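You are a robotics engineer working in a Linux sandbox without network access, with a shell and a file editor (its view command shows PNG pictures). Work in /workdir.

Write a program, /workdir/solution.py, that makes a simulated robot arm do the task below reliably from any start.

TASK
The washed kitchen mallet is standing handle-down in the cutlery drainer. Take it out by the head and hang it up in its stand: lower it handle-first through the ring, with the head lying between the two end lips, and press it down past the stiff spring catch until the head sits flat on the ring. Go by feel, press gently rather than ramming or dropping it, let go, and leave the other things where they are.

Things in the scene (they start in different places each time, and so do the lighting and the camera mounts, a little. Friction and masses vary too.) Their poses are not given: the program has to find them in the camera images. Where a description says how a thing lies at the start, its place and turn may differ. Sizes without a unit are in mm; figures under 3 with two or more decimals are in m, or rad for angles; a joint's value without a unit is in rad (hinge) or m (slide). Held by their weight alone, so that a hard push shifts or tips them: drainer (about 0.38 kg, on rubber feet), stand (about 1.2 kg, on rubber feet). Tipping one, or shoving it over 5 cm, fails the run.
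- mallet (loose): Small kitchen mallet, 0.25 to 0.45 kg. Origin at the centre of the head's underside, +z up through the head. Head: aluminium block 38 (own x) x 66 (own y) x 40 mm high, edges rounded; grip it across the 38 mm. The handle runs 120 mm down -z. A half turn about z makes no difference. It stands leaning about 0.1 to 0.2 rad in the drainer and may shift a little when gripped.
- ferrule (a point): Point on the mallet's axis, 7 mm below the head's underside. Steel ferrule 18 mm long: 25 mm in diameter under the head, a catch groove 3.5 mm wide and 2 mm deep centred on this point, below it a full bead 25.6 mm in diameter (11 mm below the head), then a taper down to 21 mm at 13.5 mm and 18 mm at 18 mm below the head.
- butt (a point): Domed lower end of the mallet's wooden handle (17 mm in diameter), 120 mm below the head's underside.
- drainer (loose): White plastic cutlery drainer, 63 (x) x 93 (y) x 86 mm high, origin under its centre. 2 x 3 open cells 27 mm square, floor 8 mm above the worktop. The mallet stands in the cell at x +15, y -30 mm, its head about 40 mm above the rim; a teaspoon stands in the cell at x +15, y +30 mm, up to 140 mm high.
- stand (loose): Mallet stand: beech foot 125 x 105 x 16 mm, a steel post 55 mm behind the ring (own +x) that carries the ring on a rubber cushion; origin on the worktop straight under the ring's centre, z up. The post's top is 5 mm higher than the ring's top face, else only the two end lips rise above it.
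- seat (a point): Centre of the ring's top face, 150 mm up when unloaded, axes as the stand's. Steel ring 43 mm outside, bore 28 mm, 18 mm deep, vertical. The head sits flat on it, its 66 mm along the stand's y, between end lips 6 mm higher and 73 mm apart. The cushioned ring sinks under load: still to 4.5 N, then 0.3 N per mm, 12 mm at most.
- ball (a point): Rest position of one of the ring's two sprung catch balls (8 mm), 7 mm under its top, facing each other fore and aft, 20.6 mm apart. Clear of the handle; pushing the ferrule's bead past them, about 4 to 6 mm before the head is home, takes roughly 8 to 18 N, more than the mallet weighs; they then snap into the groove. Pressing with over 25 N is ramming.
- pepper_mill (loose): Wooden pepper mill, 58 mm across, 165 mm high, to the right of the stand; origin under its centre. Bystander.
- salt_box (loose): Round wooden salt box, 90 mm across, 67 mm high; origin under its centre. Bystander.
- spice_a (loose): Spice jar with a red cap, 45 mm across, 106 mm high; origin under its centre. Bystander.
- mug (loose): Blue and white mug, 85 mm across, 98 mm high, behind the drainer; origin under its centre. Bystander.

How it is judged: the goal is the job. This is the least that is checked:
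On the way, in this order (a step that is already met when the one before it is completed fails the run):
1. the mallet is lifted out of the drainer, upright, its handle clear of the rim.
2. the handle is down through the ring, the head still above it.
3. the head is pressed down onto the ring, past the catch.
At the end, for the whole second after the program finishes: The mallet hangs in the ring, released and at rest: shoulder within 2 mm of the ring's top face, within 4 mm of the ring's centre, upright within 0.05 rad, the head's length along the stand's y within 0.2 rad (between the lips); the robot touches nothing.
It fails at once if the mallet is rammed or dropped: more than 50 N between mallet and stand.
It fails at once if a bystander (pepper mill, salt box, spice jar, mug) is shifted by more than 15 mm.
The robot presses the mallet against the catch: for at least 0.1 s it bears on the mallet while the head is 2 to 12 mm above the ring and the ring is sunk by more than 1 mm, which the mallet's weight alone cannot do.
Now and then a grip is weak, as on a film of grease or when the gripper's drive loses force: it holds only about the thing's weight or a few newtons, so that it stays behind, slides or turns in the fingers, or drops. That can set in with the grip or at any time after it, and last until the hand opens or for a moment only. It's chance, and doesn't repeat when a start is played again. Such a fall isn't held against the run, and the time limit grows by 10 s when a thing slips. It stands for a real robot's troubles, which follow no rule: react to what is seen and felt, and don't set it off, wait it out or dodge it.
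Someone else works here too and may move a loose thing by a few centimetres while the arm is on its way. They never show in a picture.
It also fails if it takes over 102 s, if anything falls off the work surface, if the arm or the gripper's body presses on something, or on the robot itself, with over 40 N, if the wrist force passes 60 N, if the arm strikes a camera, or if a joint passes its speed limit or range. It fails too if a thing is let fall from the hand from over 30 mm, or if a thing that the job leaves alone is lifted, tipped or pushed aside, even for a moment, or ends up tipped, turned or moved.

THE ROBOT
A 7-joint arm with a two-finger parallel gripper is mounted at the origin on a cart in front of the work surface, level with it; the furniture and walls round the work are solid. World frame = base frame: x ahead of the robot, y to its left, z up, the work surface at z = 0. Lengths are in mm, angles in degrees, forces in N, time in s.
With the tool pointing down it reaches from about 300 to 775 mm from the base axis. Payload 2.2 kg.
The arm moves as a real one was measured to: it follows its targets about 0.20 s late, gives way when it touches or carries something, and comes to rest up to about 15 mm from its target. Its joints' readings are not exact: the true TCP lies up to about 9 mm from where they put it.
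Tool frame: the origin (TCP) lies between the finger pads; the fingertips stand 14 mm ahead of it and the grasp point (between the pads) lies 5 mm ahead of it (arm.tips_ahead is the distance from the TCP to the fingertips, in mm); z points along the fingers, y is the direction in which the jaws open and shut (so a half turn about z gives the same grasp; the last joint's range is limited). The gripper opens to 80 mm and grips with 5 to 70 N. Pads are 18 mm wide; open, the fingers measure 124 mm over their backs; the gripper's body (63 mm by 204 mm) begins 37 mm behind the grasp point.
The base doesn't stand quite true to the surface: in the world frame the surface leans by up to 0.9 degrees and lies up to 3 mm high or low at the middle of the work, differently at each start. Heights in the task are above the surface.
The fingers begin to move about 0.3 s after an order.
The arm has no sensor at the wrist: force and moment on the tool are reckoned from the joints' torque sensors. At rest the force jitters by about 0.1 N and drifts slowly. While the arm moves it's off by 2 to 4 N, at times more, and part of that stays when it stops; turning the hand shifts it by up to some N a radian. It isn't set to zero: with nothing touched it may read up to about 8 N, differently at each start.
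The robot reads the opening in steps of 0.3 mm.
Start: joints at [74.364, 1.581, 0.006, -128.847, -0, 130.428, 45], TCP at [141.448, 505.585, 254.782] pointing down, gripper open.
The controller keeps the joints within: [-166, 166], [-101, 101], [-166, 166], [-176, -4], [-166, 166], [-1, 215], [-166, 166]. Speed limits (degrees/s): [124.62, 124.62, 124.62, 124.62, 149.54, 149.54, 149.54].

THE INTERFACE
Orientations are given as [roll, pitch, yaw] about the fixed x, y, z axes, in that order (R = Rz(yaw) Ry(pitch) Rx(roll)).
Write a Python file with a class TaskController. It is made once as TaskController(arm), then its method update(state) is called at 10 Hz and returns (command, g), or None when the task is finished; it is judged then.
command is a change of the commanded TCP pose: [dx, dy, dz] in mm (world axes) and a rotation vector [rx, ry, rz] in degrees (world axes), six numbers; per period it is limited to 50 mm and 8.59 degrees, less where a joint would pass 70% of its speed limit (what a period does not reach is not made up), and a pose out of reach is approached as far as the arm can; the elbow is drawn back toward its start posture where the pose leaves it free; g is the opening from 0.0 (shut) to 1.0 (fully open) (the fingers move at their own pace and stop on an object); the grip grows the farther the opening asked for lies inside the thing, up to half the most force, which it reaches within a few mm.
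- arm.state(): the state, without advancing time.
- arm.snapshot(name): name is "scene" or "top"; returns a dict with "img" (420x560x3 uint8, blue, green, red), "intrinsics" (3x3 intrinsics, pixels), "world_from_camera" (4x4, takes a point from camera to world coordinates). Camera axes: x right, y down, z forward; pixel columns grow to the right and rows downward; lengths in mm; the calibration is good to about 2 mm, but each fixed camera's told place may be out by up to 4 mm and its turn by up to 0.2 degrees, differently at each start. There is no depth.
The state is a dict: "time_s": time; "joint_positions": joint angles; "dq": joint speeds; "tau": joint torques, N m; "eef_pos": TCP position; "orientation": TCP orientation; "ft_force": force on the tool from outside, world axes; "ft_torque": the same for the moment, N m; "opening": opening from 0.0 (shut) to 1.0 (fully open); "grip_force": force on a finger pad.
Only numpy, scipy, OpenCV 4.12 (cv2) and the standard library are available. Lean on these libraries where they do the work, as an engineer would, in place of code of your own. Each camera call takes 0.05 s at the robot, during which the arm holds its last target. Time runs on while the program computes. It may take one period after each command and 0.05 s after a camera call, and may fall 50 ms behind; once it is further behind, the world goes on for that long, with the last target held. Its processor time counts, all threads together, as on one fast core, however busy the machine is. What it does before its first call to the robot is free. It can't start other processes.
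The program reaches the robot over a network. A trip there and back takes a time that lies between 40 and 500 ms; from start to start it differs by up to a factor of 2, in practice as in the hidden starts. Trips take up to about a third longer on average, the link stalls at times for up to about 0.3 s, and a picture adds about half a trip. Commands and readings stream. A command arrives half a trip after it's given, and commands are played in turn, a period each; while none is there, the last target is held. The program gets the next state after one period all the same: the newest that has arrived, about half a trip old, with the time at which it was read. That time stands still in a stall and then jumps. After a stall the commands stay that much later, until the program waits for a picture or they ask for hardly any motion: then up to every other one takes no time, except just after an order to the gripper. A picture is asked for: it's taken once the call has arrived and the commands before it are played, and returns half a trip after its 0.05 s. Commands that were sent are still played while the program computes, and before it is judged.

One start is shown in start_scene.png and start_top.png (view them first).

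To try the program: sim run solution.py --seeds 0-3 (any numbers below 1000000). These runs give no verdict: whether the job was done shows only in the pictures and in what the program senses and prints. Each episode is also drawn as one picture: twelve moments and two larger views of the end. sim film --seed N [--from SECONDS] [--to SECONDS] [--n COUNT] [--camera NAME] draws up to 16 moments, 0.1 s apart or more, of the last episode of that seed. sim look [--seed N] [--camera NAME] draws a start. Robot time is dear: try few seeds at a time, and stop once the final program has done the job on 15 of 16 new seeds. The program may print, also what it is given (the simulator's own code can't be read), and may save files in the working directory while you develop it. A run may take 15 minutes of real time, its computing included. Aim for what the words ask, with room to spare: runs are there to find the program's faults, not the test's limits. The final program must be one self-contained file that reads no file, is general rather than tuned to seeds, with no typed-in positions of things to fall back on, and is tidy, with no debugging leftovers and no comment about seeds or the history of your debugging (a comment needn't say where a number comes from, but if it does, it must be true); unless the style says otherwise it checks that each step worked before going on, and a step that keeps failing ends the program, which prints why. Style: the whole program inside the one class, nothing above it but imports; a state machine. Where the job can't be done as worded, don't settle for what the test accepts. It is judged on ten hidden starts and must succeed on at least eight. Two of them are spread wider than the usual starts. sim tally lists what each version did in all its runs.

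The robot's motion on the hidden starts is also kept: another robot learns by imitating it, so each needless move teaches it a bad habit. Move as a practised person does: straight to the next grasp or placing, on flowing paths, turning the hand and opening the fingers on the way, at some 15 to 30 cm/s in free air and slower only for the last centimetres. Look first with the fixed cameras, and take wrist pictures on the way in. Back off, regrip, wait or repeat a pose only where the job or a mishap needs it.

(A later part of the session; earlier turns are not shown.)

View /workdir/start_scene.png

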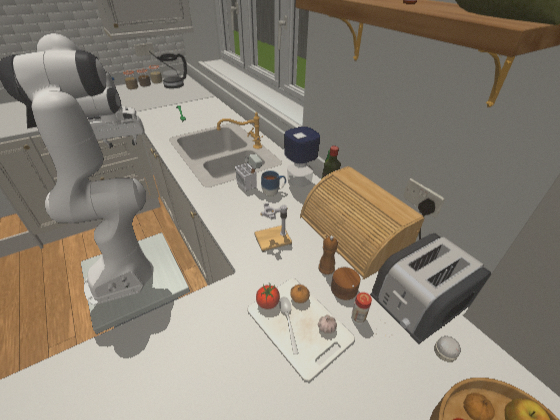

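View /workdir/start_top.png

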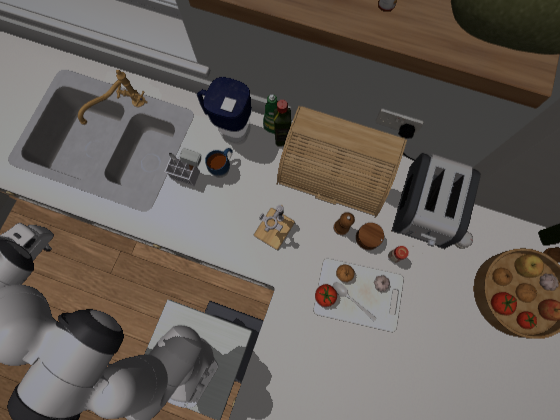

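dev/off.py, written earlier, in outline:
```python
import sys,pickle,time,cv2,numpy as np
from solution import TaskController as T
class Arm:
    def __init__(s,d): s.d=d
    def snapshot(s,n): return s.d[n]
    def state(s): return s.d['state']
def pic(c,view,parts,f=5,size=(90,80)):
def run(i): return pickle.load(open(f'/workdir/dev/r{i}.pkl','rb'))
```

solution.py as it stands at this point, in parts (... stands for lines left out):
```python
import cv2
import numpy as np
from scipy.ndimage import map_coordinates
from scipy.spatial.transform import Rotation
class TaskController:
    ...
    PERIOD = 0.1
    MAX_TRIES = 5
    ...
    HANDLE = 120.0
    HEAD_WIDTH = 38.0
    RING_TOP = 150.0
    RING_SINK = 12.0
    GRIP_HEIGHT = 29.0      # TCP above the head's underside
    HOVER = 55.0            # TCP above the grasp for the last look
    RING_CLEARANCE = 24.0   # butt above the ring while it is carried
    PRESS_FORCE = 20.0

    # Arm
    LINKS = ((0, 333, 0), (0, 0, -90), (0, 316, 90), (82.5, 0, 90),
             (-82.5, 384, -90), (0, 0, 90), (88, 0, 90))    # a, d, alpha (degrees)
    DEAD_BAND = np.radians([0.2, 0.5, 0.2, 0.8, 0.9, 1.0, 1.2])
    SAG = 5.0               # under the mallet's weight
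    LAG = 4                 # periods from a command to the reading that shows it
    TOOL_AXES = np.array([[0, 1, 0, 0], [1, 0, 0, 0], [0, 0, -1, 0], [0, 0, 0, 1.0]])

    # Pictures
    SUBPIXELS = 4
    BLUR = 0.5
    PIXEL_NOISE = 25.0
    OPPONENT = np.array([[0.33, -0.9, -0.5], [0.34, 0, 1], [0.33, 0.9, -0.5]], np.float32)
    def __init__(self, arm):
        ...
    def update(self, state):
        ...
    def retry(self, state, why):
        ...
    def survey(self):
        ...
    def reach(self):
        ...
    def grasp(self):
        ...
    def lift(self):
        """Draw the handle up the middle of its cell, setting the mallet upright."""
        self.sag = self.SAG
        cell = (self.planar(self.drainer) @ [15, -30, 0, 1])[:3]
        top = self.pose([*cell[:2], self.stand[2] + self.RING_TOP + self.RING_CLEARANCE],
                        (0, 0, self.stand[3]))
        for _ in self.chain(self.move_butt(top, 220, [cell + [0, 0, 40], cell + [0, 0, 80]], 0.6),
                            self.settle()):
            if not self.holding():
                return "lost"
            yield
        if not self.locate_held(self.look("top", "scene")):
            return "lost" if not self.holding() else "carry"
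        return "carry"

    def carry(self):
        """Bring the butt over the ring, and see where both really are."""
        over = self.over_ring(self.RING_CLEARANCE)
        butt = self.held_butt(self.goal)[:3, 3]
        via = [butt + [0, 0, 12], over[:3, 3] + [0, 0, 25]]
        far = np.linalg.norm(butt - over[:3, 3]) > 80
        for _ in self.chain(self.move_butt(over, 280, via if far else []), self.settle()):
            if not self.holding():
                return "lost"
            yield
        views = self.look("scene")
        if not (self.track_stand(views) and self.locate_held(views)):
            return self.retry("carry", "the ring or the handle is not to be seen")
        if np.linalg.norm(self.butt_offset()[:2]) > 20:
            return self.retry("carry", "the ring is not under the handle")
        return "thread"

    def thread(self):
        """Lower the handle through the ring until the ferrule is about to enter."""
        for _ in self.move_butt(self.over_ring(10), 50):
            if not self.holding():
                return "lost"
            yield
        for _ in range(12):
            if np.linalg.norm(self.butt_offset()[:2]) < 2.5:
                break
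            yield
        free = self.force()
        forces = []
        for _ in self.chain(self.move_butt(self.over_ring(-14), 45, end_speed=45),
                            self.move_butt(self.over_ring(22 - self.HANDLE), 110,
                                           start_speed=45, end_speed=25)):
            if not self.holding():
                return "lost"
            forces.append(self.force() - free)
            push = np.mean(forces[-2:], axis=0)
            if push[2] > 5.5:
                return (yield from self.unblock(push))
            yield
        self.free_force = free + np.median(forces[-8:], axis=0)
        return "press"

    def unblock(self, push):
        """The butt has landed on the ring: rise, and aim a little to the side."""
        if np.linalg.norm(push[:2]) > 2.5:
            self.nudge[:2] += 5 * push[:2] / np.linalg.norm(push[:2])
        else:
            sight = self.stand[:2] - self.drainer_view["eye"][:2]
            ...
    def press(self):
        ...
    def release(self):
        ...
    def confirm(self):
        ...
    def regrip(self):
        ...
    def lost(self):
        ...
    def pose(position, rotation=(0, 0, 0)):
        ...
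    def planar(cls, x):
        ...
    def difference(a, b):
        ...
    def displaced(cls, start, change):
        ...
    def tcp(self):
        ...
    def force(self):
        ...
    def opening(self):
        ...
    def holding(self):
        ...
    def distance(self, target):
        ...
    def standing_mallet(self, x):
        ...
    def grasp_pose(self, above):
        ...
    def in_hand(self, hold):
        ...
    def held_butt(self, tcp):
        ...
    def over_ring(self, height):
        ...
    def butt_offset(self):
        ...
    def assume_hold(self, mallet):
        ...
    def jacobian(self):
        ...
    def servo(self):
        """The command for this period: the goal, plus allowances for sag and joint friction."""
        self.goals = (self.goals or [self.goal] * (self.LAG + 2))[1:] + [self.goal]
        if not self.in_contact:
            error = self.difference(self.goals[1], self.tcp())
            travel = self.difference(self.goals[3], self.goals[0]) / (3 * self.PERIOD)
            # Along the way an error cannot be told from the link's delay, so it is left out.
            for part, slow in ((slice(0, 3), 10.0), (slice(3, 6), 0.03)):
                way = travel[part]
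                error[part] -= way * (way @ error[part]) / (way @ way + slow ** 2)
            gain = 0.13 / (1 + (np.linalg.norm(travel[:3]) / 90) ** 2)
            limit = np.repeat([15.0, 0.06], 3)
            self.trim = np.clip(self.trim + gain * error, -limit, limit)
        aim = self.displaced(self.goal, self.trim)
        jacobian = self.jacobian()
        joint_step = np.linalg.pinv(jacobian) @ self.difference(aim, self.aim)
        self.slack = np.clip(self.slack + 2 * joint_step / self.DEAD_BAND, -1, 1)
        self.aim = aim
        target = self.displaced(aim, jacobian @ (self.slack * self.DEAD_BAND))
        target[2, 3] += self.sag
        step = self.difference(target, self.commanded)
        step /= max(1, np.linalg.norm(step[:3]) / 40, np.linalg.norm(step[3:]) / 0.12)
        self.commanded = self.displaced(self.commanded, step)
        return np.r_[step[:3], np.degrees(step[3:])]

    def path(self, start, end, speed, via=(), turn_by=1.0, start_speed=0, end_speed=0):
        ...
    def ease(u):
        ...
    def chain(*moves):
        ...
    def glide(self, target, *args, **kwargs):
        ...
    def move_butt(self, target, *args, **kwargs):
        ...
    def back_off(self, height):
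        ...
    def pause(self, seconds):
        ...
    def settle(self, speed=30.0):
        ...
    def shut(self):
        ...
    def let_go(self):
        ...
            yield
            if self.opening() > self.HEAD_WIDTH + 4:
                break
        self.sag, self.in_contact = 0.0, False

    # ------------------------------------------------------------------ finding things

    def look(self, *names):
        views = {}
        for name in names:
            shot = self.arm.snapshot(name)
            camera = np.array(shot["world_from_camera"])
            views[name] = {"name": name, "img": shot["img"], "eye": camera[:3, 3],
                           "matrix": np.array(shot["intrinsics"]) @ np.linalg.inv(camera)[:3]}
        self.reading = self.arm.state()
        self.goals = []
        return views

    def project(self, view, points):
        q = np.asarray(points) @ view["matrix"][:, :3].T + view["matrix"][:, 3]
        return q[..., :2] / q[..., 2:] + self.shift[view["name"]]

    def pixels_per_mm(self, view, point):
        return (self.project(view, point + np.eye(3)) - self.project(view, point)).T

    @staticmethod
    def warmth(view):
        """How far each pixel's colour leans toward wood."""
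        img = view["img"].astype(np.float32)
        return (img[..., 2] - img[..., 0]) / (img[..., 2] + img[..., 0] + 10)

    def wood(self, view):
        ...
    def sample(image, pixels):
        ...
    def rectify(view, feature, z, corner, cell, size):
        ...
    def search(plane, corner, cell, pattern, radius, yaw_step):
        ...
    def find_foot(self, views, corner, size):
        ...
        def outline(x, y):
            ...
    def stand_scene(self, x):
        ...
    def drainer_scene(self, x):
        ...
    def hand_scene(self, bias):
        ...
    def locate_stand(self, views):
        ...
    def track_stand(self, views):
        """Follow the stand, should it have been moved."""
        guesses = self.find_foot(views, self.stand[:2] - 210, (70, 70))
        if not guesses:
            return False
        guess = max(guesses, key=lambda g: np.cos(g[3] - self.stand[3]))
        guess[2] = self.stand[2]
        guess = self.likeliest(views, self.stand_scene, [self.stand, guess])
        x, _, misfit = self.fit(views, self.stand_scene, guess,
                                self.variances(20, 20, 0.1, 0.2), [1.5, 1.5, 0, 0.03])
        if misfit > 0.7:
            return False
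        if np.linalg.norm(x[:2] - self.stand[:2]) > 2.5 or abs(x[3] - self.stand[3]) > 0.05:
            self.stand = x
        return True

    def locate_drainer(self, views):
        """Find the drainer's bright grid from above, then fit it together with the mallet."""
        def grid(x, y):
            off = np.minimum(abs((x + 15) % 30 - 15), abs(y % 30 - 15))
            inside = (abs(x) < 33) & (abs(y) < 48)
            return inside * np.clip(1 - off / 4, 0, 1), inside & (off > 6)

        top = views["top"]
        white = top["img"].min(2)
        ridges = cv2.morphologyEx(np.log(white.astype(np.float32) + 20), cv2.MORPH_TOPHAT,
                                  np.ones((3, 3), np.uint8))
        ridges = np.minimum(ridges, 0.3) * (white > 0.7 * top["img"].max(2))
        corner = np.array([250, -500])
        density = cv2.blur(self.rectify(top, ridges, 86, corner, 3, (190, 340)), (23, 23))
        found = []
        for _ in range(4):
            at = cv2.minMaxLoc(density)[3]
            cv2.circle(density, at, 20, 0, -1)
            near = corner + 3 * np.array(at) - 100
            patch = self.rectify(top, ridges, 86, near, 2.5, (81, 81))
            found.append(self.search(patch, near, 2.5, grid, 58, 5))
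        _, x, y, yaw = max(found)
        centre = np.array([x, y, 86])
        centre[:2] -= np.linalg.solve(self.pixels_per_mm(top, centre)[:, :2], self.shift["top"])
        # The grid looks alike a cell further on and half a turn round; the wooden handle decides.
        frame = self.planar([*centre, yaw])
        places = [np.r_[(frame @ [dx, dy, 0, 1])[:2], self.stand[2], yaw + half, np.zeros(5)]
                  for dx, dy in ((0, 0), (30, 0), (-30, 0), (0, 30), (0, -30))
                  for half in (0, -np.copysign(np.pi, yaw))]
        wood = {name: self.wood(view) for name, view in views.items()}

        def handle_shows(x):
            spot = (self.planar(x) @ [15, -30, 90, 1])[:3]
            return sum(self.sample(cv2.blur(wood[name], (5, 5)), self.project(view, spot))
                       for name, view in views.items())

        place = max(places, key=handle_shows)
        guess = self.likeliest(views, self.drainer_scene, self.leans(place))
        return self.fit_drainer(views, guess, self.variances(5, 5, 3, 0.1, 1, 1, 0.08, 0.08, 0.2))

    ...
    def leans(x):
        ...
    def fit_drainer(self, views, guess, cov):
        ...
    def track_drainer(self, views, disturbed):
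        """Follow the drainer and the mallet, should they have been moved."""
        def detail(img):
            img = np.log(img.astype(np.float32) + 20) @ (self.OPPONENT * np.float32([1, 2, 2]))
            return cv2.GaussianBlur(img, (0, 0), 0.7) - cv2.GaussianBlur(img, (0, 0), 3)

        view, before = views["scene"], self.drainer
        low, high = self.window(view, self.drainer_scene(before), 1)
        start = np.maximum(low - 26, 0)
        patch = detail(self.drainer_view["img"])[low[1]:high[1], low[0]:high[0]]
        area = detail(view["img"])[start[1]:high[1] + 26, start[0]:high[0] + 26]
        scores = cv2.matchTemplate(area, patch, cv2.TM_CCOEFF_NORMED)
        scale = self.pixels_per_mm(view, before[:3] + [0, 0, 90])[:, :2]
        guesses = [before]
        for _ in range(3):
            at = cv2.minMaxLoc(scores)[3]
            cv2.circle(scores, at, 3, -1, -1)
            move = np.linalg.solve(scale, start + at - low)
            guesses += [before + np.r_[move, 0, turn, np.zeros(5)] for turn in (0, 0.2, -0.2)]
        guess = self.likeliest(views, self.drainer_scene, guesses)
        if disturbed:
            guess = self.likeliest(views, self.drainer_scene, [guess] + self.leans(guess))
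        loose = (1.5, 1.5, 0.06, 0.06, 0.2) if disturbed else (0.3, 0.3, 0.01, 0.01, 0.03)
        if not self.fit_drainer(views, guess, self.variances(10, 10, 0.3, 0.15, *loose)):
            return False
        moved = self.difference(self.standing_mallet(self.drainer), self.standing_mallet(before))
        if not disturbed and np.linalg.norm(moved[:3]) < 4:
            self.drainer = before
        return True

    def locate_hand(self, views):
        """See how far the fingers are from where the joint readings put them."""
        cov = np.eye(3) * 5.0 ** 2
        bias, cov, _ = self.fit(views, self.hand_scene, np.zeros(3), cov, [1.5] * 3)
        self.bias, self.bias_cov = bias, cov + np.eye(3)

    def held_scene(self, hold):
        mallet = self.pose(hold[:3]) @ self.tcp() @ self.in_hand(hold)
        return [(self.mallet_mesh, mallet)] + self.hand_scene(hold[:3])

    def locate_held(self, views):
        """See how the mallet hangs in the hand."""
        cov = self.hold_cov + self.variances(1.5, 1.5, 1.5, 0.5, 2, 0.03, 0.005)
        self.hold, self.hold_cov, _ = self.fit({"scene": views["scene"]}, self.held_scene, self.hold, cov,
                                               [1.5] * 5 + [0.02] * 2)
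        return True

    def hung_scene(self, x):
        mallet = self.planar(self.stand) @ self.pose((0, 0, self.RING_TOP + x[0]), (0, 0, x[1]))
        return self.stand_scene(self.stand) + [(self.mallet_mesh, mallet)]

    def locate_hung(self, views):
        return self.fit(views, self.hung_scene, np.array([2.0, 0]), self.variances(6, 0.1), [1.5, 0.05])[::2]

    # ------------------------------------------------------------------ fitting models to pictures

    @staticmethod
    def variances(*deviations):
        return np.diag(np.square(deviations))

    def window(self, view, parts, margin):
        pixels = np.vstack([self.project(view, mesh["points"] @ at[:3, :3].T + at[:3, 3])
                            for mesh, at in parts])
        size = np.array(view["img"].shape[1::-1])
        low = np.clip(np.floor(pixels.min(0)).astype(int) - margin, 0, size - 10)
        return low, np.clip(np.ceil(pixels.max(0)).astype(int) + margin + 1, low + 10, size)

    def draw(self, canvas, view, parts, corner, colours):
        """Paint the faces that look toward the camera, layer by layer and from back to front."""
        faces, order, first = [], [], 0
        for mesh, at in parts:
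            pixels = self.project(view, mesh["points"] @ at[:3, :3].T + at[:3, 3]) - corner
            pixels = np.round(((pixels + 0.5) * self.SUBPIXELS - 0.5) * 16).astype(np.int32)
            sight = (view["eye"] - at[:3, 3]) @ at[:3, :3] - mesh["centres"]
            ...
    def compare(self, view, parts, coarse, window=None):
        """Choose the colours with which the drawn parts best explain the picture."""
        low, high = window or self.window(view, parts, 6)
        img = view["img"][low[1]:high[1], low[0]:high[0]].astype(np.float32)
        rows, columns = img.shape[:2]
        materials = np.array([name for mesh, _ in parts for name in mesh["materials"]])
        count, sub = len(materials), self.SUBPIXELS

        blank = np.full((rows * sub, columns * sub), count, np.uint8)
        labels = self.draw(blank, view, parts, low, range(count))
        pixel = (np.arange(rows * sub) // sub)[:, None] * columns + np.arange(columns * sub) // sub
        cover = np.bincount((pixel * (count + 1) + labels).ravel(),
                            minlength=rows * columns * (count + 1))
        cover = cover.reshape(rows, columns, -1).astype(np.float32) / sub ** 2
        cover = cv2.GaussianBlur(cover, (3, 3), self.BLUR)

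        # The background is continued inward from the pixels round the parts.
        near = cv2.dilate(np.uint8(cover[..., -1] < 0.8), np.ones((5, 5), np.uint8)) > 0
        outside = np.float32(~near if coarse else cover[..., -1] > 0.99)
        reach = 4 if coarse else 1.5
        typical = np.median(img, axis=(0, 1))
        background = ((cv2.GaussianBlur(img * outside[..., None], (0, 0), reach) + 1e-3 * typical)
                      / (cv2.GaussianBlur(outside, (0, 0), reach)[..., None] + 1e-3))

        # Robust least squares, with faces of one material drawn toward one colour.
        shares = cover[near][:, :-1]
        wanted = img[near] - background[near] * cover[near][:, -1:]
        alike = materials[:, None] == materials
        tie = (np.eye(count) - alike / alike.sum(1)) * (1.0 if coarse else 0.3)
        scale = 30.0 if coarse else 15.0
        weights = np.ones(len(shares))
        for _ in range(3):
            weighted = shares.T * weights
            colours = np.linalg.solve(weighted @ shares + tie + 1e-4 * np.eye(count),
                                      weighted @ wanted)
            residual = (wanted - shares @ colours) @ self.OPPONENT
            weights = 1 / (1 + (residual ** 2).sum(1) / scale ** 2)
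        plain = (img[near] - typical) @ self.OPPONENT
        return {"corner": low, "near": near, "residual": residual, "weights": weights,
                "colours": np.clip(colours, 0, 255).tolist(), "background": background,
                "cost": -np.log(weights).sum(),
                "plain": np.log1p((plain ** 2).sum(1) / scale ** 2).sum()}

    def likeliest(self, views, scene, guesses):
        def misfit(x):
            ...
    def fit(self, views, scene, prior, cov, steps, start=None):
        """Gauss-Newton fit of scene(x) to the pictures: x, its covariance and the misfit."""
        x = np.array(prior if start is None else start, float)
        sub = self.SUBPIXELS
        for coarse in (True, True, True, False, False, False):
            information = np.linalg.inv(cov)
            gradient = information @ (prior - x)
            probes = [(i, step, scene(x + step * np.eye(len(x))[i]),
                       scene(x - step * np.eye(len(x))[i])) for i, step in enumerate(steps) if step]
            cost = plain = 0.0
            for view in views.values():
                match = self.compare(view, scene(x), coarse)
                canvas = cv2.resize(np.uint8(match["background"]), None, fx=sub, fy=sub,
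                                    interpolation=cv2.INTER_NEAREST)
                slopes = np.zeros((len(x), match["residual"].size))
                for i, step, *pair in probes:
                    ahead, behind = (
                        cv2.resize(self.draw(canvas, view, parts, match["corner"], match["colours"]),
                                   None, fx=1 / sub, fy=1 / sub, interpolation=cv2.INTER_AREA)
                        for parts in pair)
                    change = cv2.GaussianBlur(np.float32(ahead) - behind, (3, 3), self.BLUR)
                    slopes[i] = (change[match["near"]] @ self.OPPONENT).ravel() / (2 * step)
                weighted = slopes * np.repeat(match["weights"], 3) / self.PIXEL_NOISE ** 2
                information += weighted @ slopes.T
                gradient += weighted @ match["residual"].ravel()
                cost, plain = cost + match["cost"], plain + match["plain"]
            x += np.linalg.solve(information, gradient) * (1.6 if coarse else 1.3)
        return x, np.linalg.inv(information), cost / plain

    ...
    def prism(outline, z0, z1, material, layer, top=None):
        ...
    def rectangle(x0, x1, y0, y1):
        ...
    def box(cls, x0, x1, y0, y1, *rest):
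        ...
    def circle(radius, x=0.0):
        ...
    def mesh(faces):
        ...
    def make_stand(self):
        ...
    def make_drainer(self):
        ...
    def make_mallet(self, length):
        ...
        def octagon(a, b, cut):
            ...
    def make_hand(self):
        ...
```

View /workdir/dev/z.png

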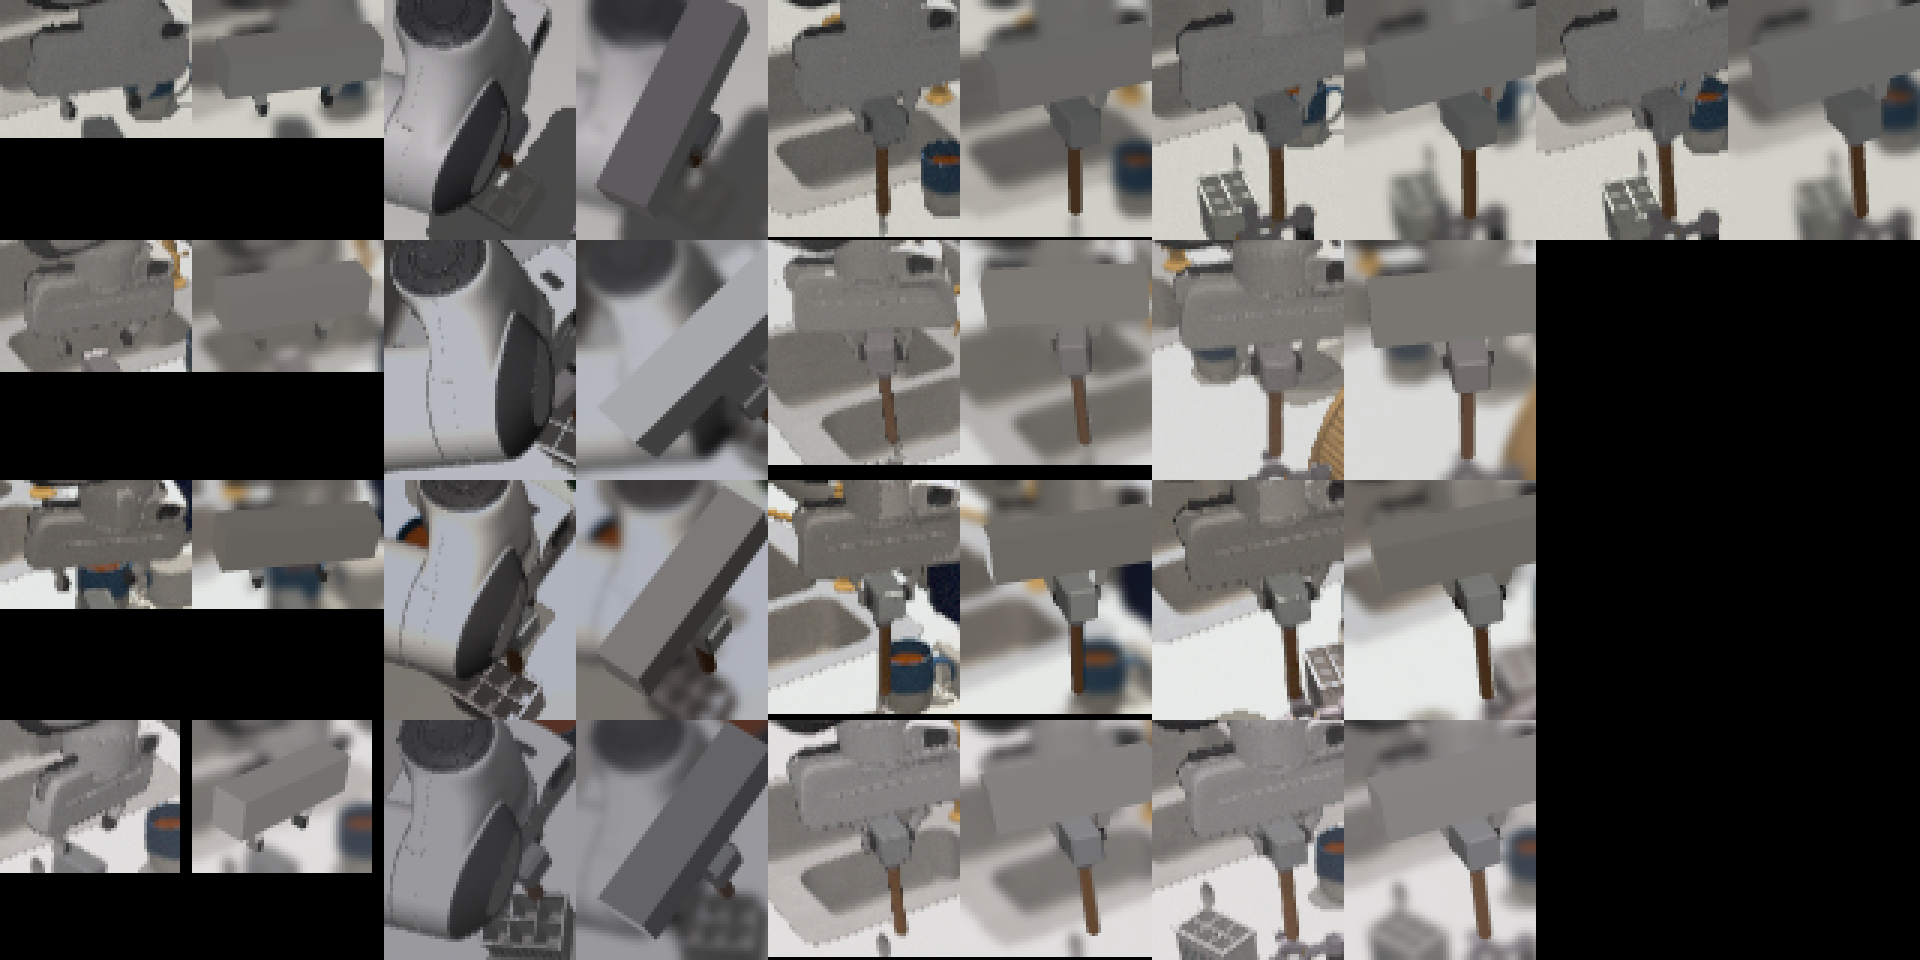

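```bash
cd /workdir/dev; which gcc cc clang; cat > v2.py <<'E'
from off import *
r1=[];r2=[];r3=[]
for i in (3,4,5,6):
    r=run(i); L=r['looks']
    for j,(v,k) in enumerate(L):
        nxt=L[j+1][1] if j+1<len(L) else r['end']
        c=restore(nxt); c.reading=k['reading']
        def crop(v,p,a,b,f):
            u=c.project(v,p).round().astype(int); im=v['img'][u[1]-b:u[1]+b,u[0]-a:u[0]+a]
            return cv2.resize(np.uint8(255*(im/255.)**.7),None,fx=f,fy=f,interpolation=cv2.INTER_NEAREST)
        if k['state']=='confirm': r1.append(crop(v['scene'],c.tcp()[:3,3]-[0,0,40],30,40,8))
        if k['state']=='carry' and len(r2)<len(r1)+1: r2.append(crop(v['scene'],c.tcp()[:3,3]-[0,0,70],30,40,8))
        if k['state']=='lift': r3.append(crop(v['top'],c.held_butt(c.tcp())[:3,3],24,20,10))
cv2.imwrite('z.png',np.vstack([np.hstack(x) for x in (r1,r2,r3)]))
E
python3 v2.py
```

View /workdir/dev/z.png

```text
which: no gcc in (/usr/local/sbin:/usr/local/bin:/usr/sbin:/usr/bin:/sbin:/bin)
which: no cc in (/usr/local/sbin:/usr/local/bin:/usr/sbin:/usr/bin:/sbin:/bin)
which: no clang in (/usr/local/sbin:/usr/local/bin:/usr/sbin:/usr/bin:/sbin:/bin)
```

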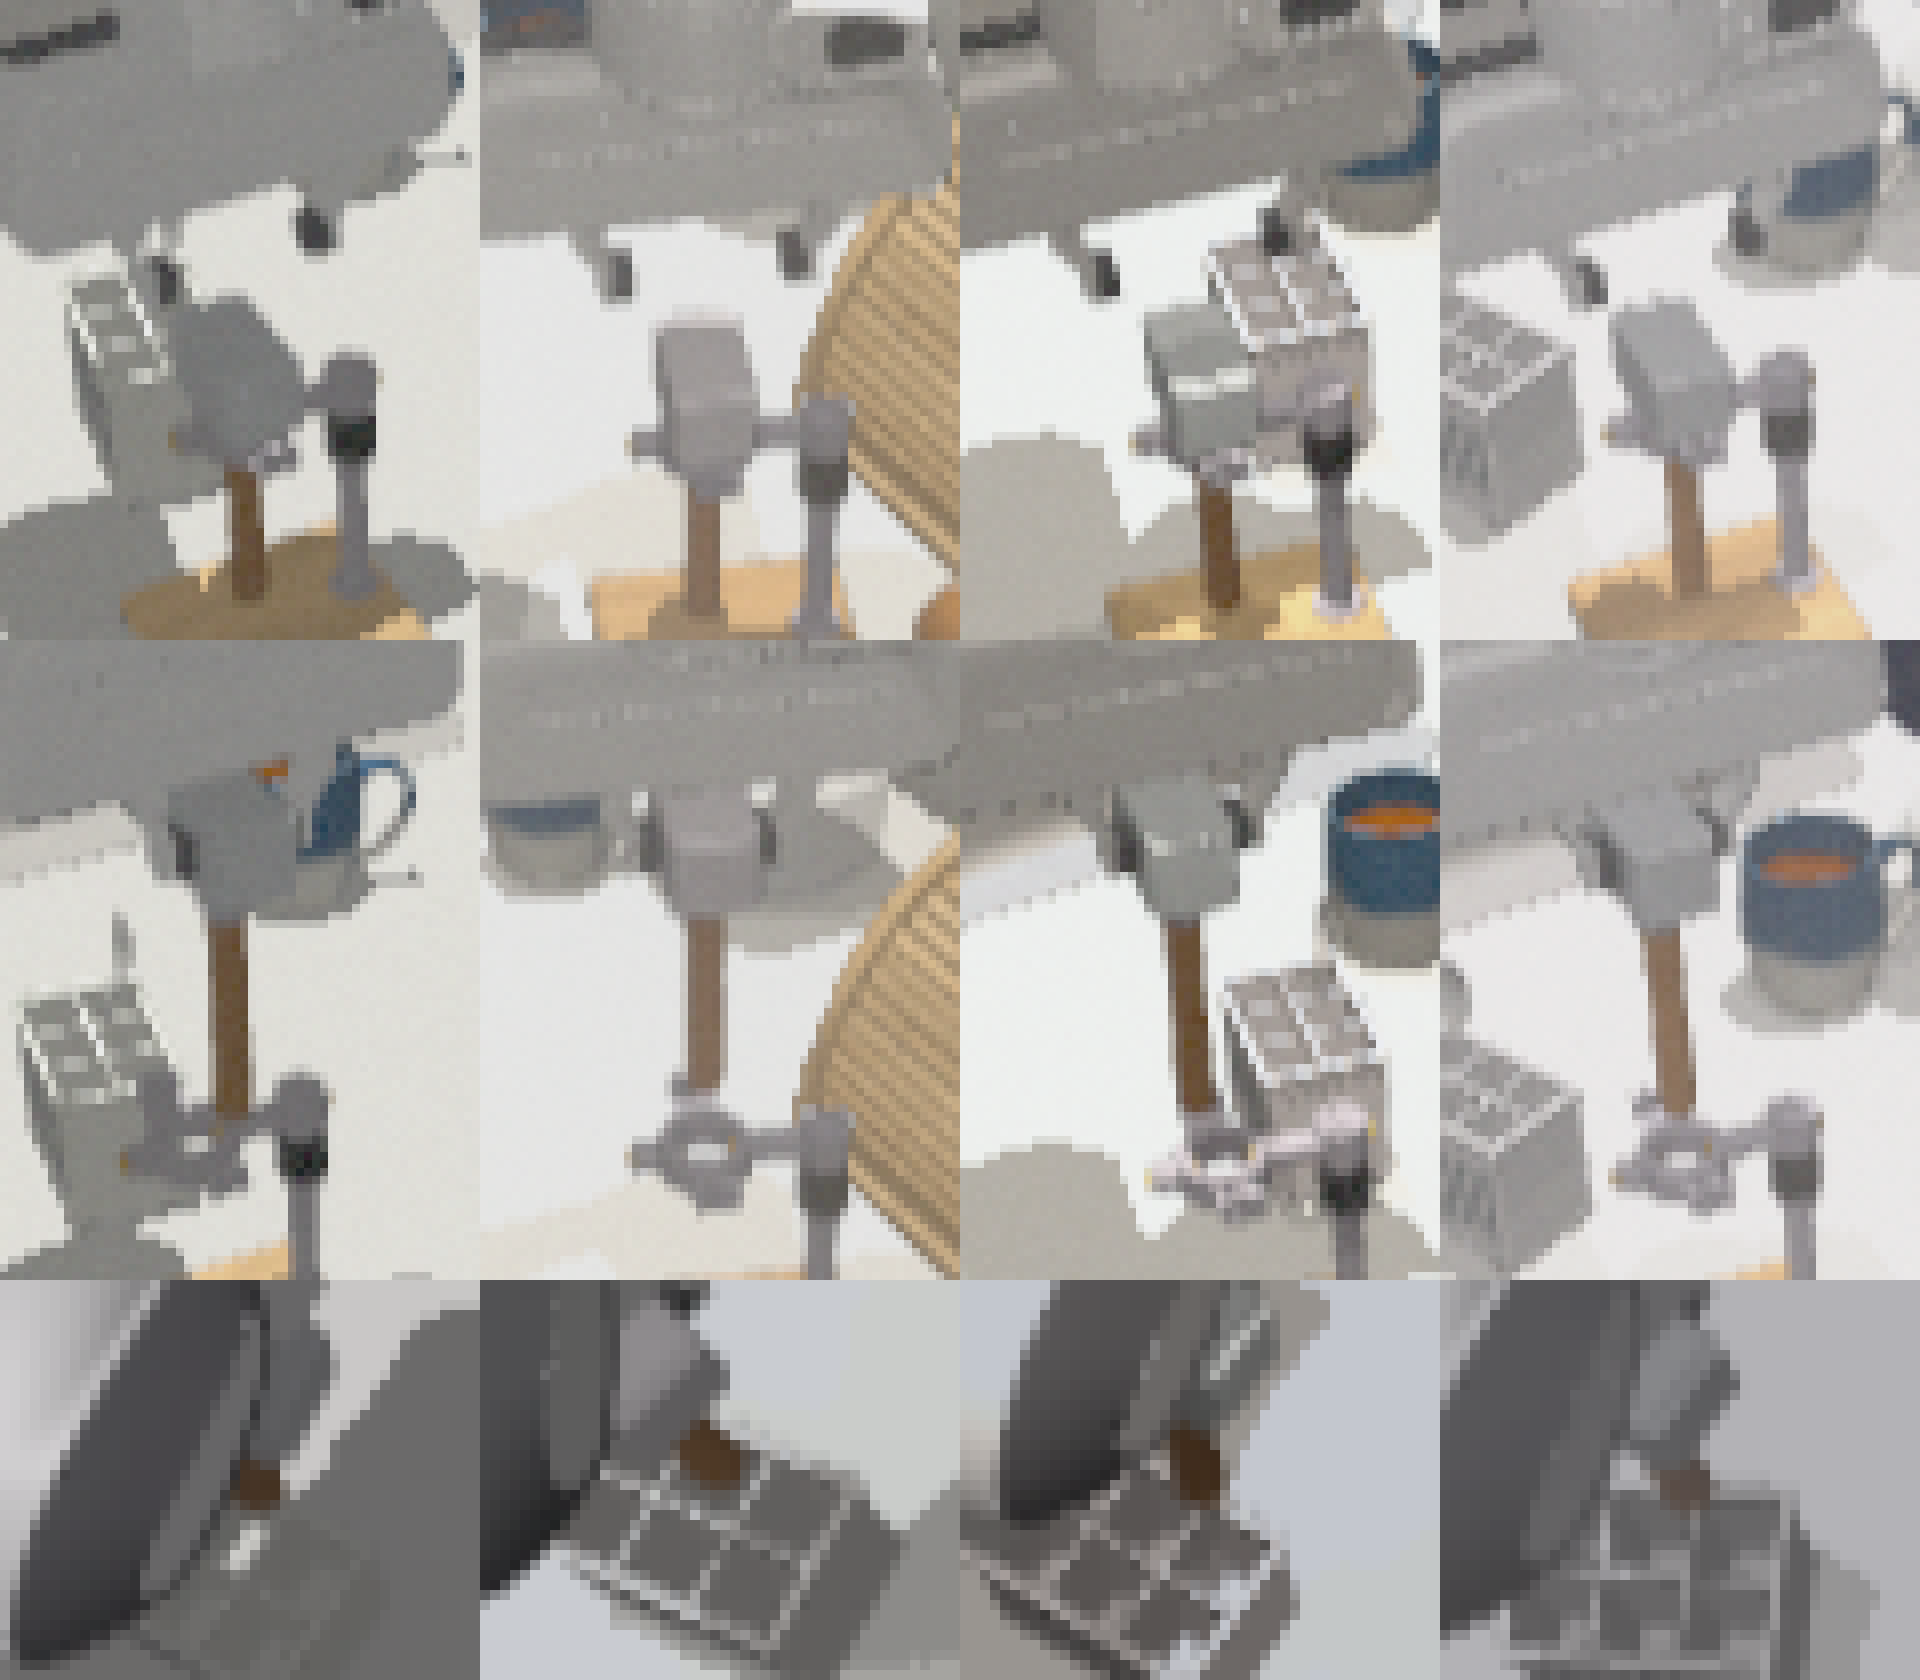

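```bash
cd /workdir; cat > dev/ed.py <<'E'
import re
class Ed:
    def __init__(s): s.t=open('/workdir/solution.py').read()
    def rep(s,a,b):
        assert s.t.count(a)==1,(s.t.count(a),a); s.t=s.t.replace(a,b)
    def fn(s,name,new):
        m=re.search(r'(?ms)^(    @\w+\n)?    def %s\(.*?(?=^    (def |@|# ---)|\Z)'%name,s.t); assert m,name
        s.t=s.t[:m.start()]+(new.strip('\n')+'\n\n' if new else '')+s.t[m.end():]
    def save(s): open('/workdir/solution.py','w').write(s.t.rstrip()+'\n')
E
cd dev; python3 - <<'E'
from ed import *
e=Ed()
e.rep("[0.2, 0.5, 0.2, 0.8, 0.9, 1.0, 1.2]","[0.05, 0.5, 0.05, 0.8, 0.6, 1.1, 1.0]")
e.rep("    SAG = 5.0 ","    SAG = 7.0 ")
e.rep("    LAG = 4                 # periods from a command to the reading that shows it\n","    LAG = 8                 # periods until the readings show all of a command\n")
a=e.t.index("        self.goals = (self.goals or"); b=e.t.index("        aim = self.displaced(self.goal, self.trim)")
e.t=e.t[:a]+'''        self.goals = (self.goals or [self.goal] * self.LAG)[1:] + [self.goal]
        if not self.in_contact:
            # While the goal moves along an axis, an error there cannot be told from the arm's lag.
            travel = np.ptp([self.difference(goal, self.goal) for goal in self.goals], axis=0)
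            steady = 1 / (1 + (travel / np.repeat([3.0, 0.012], 3)) ** 4)
            calm = 1 / (1 + (np.linalg.norm(travel[:3]) / 70) ** 2)
            error = self.difference(self.goals[self.LAG // 2], self.tcp())
            fade = 0.1 * (1 - calm) * (1 - steady) * [1, 1, 0, 1, 1, 1]
            limit = np.repeat([12.0, 0.05], 3)
            self.trim = np.clip(self.trim * (1 - fade) + 0.1 * calm * steady * error, -limit, limit)
'''+e.t[b:]
e.rep('''        if not self.locate_held(self.look("top", "scene")):
            return "lost" if not self.holding() else "carry"
        return "carry"''','''        views = self.look("top", "scene")
        self.track_stand(views)
        self.locate_held(views)
        return "carry"''')
e.fn('thread','''
    def thread(self):
        """Lower the handle through the ring: slowly until the butt is in, then up to the ferrule."""
        free = self.force()
        forces = []
        for _ in self.lower_handle():
            if not self.holding():
                return "lost"
            forces.append(self.force() - free)
            push = np.mean(forces[-2:], axis=0)
            if push[2] > 5 and self.butt_offset()[2] > -30:
                return (yield from self.unblock(push))
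            yield
        self.free_force = free + np.median(forces[-8:], axis=0)
        return "press"

    def lower_handle(self):
        yield from self.move_butt(self.over_ring(8), 40, end_speed=30)
        for _ in range(30):
            if self.butt_offset()[2] < -self.RING_SINK:
                break
            self.goal = self.pose((0, 0, -30 * self.PERIOD)) @ self.goal
            yield
        yield from self.move_butt(self.over_ring(18 - self.HANDLE), 110,
                                  start_speed=30, end_speed=25)
''')
e.fn('look','''
    def look(self, *names):
        views = {}
        for name in names:
            shot = self.arm.snapshot(name)
            camera = np.array(shot["world_from_camera"])
            img = shot["img"].astype(np.float32)
            grey = img[::4, ::4] + 1
            img /= np.median(grey / grey.mean(2, keepdims=True), axis=(0, 1))
            views[name] = {"name": name, "img": np.minimum(img, 255), "eye": camera[:3, 3],
                           "matrix": np.array(shot["intrinsics"]) @ np.linalg.inv(camera)[:3],
                           "channels": self.OPPONENT}
        self.reading = self.arm.state()
        self.goals = []
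        return views

    def by_colour(self, view, brightness):
        """The same view, with colour counting for more than brightness."""
        return {**view, "channels": self.OPPONENT * np.float32([brightness, 2, 2])}
''')
e.t=e.t.replace('view["img"].astype(np.float32)','view["img"]').replace(".astype(np.float32) + 20"," + 20").replace('low[0]:high[0]].astype(np.float32)','low[0]:high[0]]')
e.rep("(wanted - shares @ colours) @ self.OPPONENT",'(wanted - shares @ colours) @ view["channels"]')
e.rep("(img[near] - typical) @ self.OPPONENT",'(img[near] - typical) @ view["channels"]')
e.rep('change[match["near"]] @ self.OPPONENT','change[match["near"]] @ view["channels"]')
e.rep('np.uint8(match["background"])','np.uint8(match["background"].clip(0, 255))')
e.fn('held_scene','''
    def held_scene(self, hold):
        """The mallet in the hand; the hand only serves to hide parts of it."""
        mallet = self.pose(hold[:3]) @ self.tcp() @ self.in_hand(hold)
        return [(self.mallet_mesh, mallet)] + self.hand_scene(self.hold[:3])

    def find_handle(self, views):
        """Search all the ways the mallet can have slid and swung: the best hold, and if it did."""
        changes = np.stack(np.meshgrid(np.arange(-6, 7, 3), np.arange(-24, 13, 3),
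                                       np.arange(-0.6, 0.61, 0.04)), -1).reshape(-1, 3)
        across, up, swing = (changes + [0, *self.hold[4:6]]).T[..., None]
        hand = self.pose(self.hold[:3]) @ self.tcp() @ self.TOOL_AXES

        def wood_at(name, depths):
            y, z = self.hold[3], up - np.array(depths)
            points = np.stack([across + 0 * z, y * np.cos(swing) - z * np.sin(swing),
                               y * np.sin(swing) + z * np.cos(swing)], -1)
            pixels = self.project(views[name], points @ hand[:3, :3].T + hand[:3, 3])
            return self.sample(wood[name], pixels).mean(1)

        wood = {name: cv2.blur(self.wood(view), (3, 3)) for name, view in views.items()}
        score = (wood_at("scene", range(35, 120, 10)) + 0.3 * wood_at("scene", [115])
                 - 0.3 * wood_at("scene", [130]) - 0.2 * wood_at("scene", [8]))
        if "top" in views:
            score += 0.4 * (wood_at("top", [112]) - wood_at("top", [160]))
        score -= 0.1 * np.linalg.norm(changes / [12, 20, 0.4], axis=1)
        still = (abs(changes[:, 1]) < 4) & (abs(changes[:, 2]) < 0.05)
        slipped = score.max() > score[still].max() + 0.15
        best = np.argmax(score if slipped else np.where(still, score, -1))
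        if score[best] < 0.4:
            return None, False
        return self.hold + np.r_[changes[best, 0] * hand[:3, 0], 0, changes[best, 1:], 0], slipped
''')
e.fn('locate_held','''
    def locate_held(self, views):
        """See how the mallet hangs in the hand."""
        start, slipped = self.find_handle(views)
        if start is None:
            return False
        loose = (2, 12, 0.25) if slipped else (0.5, 1, 0.008)
        cov = self.hold_cov + self.variances(1.5, 1.5, 1.5, *loose, 0.004)
        views = {name: self.by_colour(view, 0.4 if name == "scene" else 0.0)
                 for name, view in views.items()}
        self.hold, self.hold_cov, _ = self.fit(views, self.held_scene, self.hold, cov,
                                               [1.5] * 5 + [0.015] * 2, start)
        return True
''')
e.rep('''        if np.linalg.norm(x[:2] - self.stand[:2]) > 2.5 or abs(x[3] - self.stand[3]) > 0.05:
            self.stand = x''','''        self.dbg = x - self.stand, misfit
        if np.linalg.norm(x[:2] - self.stand[:2]) > 4 or abs(x[3] - self.stand[3]) > 0.08:
            self.stand = x''')
e.save()
E
cat > rep.py <<'E'
from off import *
def fix(v):
    if 'channels' in v: return v
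    img=v['img'].astype(np.float32); g=img[::4,::4]+1; img/=np.median(g/g.mean(2,keepdims=True),axis=(0,1))
    return {**v,'img':np.minimum(img,255),'channels':T.OPPONENT}
if __name__=='__main__':
  rows=[]
  for i in sys.argv[1:]:
    r=run(i); L=[({n:fix(x) for n,x in v.items()},k) for v,k in r['looks']]; c=None; row=[]
    for v,k in L:
        if k['state']=='lift': c=restore(k); print(i,'prior   ',c.hold)
        if c is None: continue
        c.reading=k['reading']
        if k['state'] in('lift','carry'):
            b0=c.held_butt(c.tcp())[:3,3]; ok=c.track_stand(v); sl=c.find_handle(v)[1]; c.locate_held(v)
            print(i,k['state'].ljust(8),c.hold,sl,'dbutt',c.held_butt(c.tcp())[:3,3]-b0,'stand',ok,c.dbg[0],'%.2f'%c.dbg[1])
            for n in v: row.append(pic(c,c.by_colour(v[n],.4),c.held_scene(c.hold),4,(50,70)))
        if k['state']=='release':
            c.track_stand(v)
            M=c.held_butt(c.tcp())@c.pose((0,0,120)); d=c.difference(M,c.over_ring(0)); print(i,'  seat err',d[:3],d[3:]*57,c.dbg[0],'%.2f'%c.dbg[1])
    rows.append(np.hstack((row+[row[0]*0]*3)[:3]))
  cv2.imwrite('z.png',np.vstack(rows))
E
python3 rep.py 3 4 5 6; python3 off.py | cut -c1-150
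```

View /workdir/dev/z.png

```text
3 prior    [ -4.48   1.47   6.03   1.2  -29.41  -0.01   0.  ]
3 lift     [ -7.21   1.17   5.48   2.63 -31.36   0.01   0.02] False dbutt [-5.09  4.59 -2.37] stand True [-12.42  21.09   0.    -0.  ] 0.25
3 carry    [ -8.24   1.14   4.82   2.31 -31.38   0.02   0.02] False dbutt [-1.48  1.15 -0.71] stand True [-2.6  -6.09  0.    0.05] 0.28
3 carry    [ -7.16   1.51   5.31   2.11 -31.13   0.02   0.02] False dbutt [ 0.72 -0.59  0.8 ] stand True [ 1.58  6.17  0.   -0.06] 0.22
3   seat err [ 0.12  2.18 -0.01] [-2.45 -0.45  1.37] [ 0.51  1.26  0.   -0.01] 0.29
4 prior    [ -2.75   4.17   4.76  -1.49 -31.84  -0.01   0.  ]
4 lift     [ -5.48   6.06   4.78  -2.84 -30.96   0.     0.01] False dbutt [-3.19  2.67  0.88] stand True [ 0.04  0.09  0.   -0.  ] 0.26
4 carry    [ -6.31   4.86   7.19  -1.65 -30.42   0.01   0.01] False dbutt [-0.39  0.68  3.02] stand True [-0.24 -0.38  0.    0.  ] 0.33
4   seat err [ 0.83 -1.35  7.8 ] [ 1.03 -2.18 -0.12] [-1.19 -1.33  0.   -0.  ] 0.35
5 prior    [ -2.73   7.75   2.37   1.64 -34.15   0.     0.  ]
5 lift     [ -5.65   6.91   2.76  -1.45 -34.28   0.     0.04] False dbutt [-10.45  -1.94   0.49] stand True [-0.01 -0.2   0.    0.  ] 0.26
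5 carry    [ -5.17   6.82   4.39  -1.04 -33.36  -0.     0.05] False dbutt [-0.85  0.46  2.59] stand True [ 0.26 -0.67  0.    0.  ] 0.31
5   seat err [-2.51 -4.08  5.62] [ 1.32 -0.63 -0.01] [0.56 0.83 0.   0.  ] 0.39
6 prior    [ -0.63   7.3   -0.95   3.12 -31.35  -0.01   0.  ]
6 lift     [ -2.39   7.3   -1.09   2.87 -31.84  -0.02   0.02] False dbutt [-4.41 -1.77 -0.57] stand True [-0.05  0.04  0.    0.  ] 0.29
6 carry    [ -4.42   7.6   -2.27   3.03 -32.36  -0.02   0.02] False dbutt [-2.9   0.55 -1.71] stand True [-0.36  0.02  0.   -0.01] 0.32
6   seat err [-1.17 -0.2   0.87] [-0.29 -0.68  0.14] [-0.58  0.11  0.   -0.01] 0.29
0 True True [ 512.52 -147.47    0.32   -0.5 ] [-0.51 -0.16  0.43 -0.21] [548.37 307.92   1.48   0.24   0.13  -0.18   0.15  -0.13  -0.1 ] 2.7 0.30 0.67
1 True True [440.09 -43.49  -0.28   0.26] [ 0.81  0.08 -0.55  0.46] [421.48 284.11   0.97   0.01  -0.03   0.41   0.15  -0.12   0.12] 1.0 0.28 0.65
2 True True [ 511.06 -138.36   -0.02   -0.42] [-0.89  0.24  0.54 -0.65] [458.94 290.4    3.44  -0.21   0.94  -0.5    0.12  -0.15  -0.1 ] 0.6 0.28 0.63
3 True True [ 437.55 -116.05   -0.52   -0.03] [-0.1   0.5  -0.12 -0.3 ] [451.06  65.56   0.31  -0.16   0.93  -0.16   0.12  -0.12   0.08] 6.2 0.29 0.65
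4 True True [ 541.98 -175.42    0.24   -0.44] [ 0.01 -0.23  0.09  0.12] [466.65 220.38  -0.17  -0.15  -0.01  -1.07   0.15  -0.12   0.1 ] 1.5 0.28 0.65
5 True True [440.32 -96.2   -0.05  -0.28] [ 0.2  -0.01 -0.13  0.13] [569.17  47.35   1.27  -0.23  -0.41  -0.08   0.12  -0.16  -0.03] 4.1 0.29 0.65
6 True True [474.07 -76.65   0.66  -0.16] [-0.18 -0.63  0.33  0.24] [446.12 101.     1.85   0.36   0.57  -0.11   0.14  -0.14  -0.01] 2.3 0.29 0.69
7 True True [473.72  -7.15  -0.13  -0.32] [-0.31  0.21  0.12 -0.28] [532.02 264.94   4.78   0.31  -0.     0.5    0.11  -0.16   0.02] 2.5 0.29 0.67
8 True True [ 468.81 -220.26    0.23    0.12] [ 0.51 -0.34 -0.21  0.52] [548.76  43.4   -0.61  -0.12   0.1   -0.77   0.12  -0.14   0.04] 1.5 0.22 0.51
9 True True [565.37 -89.66   0.07   0.12] [-0.88  0.17  0.61 -0.55] [444.27 183.5    2.35   0.36  -0.3   -0.43   0.14  -0.13  -0.14] 2.4 0.17 0.46
10 True True [ 517.69 -199.45    0.68   -0.38] [ 0.08 -0.63  0.23  0.36] [466.92  61.42   3.76   0.34   0.32  -0.08   0.12  -0.16   0.01] 3.6 0.18 0.5
11 True True [ 398.36 -176.49   -0.63   -0.4 ] [ 0.16  0.53 -0.34 -0.18] [531.25 105.54  -0.42   0.37  -0.3   -0.07   0.13  -0.13  -0.07] 2.0 0.30 0.6
12 True True [ 552.93 -167.51   -0.51   -0.35] [ 0.21  0.44 -0.33 -0.1 ] [433.06 190.95  -4.92  -0.18   0.61   0.28   0.12  -0.13   0.14] 4.1 0.28 0.6
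13 True True [580.82 -35.08  -0.11  -0.3 ] [-0.47  0.22  0.27 -0.35] [596.01 123.3    2.28  -0.26   0.1    0.47   0.14  -0.12   0.28] 0.7 0.27 0.66
14 True True [523.68 -87.06  -0.11   0.19] [ 0.29  0.03 -0.21  0.16] [416.37 285.6   -0.03   0.25   0.15   0.17   0.13  -0.15  -0.1 ] 3.7 0.28 0.67
15 True True [ 514.5  -173.82   -0.72   -0.47] [ 0.56  0.53 -0.61  0.04] [465.45 213.83   5.9   -0.01   0.19  -0.22   0.12  -0.13   0.27] 4.1 0.28 0.6
16 True True [ 520.14 -111.88    0.79   -0.22] [ 0.11 -0.81  0.21  0.46] [522.27  88.97   0.82  -0.13   0.47   0.11   0.13  -0.13   0.13] 2.3 0.28 0.5
17 True True [502.05 -57.24   0.26  -0.1 ] [ 0.25 -0.32 -0.06  0.29] [425.73 118.45   1.64  -0.09   0.44  -0.23   0.13  -0.13   0.14] 2.1 0.24 0.56
18 True True [496.47 -15.37  -0.61  -0.42] [ 0.66  0.47 -0.6   0.16] [575.93 154.94   2.84   0.14   0.02  -0.34   0.13  -0.1    0.18] 2.9 0.22 0.40
19 True True [ 426.53 -157.1    -1.28   -0.45] [-0.35  1.26 -0.28 -0.85] [469.25 231.72   3.57   0.11   0.48  -0.01   0.11  -0.15   0.1 ] 6.6 0.20 0.5
20 True True [ 490.45 -180.04   -0.07    0.27] [ 0.17  0.02 -0.13  0.1 ] [526.78 171.4    3.77   0.01   0.11   0.29   0.14  -0.06   0.25] 2.1 0.18 0.4
21 True True [488.22 -61.13   0.48  -0.44] [-0.29 -0.44  0.35  0.04] [519.21 152.02   1.03  -0.19   0.65  -0.21   0.15  -0.12   0.19] 1.7 0.19 0.44
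22 True True [ 486.32 -178.69   -0.31    0.26] [-0.39  0.37  0.16 -0.42] [468.1  135.36  -1.22   0.07   0.74  -0.04   0.12  -0.14  -0.  ] 2.4 0.18 0.4
23 True True [ 485.99 -198.47    0.55   -0.41] [-0.45 -0.39  0.49 -0.1 ] [599.32 291.    -2.07  -0.12   0.33  -0.28   0.15  -0.13   0.05] 3.2 0.26 0.4
24 True True [ 519.32 -137.59   -1.15    0.22] [ 0.6   0.93 -0.75 -0.18] [572.79 217.73   0.09  -0.19  -0.03  -0.36   0.15  -0.14   0.1 ] 7.9 0.21 0.5
25 True True [497.53 -97.52  -0.72  -0.18] [ 0.3   0.61 -0.43 -0.1 ] [581.99  92.66   0.32   0.27  -0.45  -0.58   0.17  -0.1    0.1 ] 1.8 0.24 0.49
```

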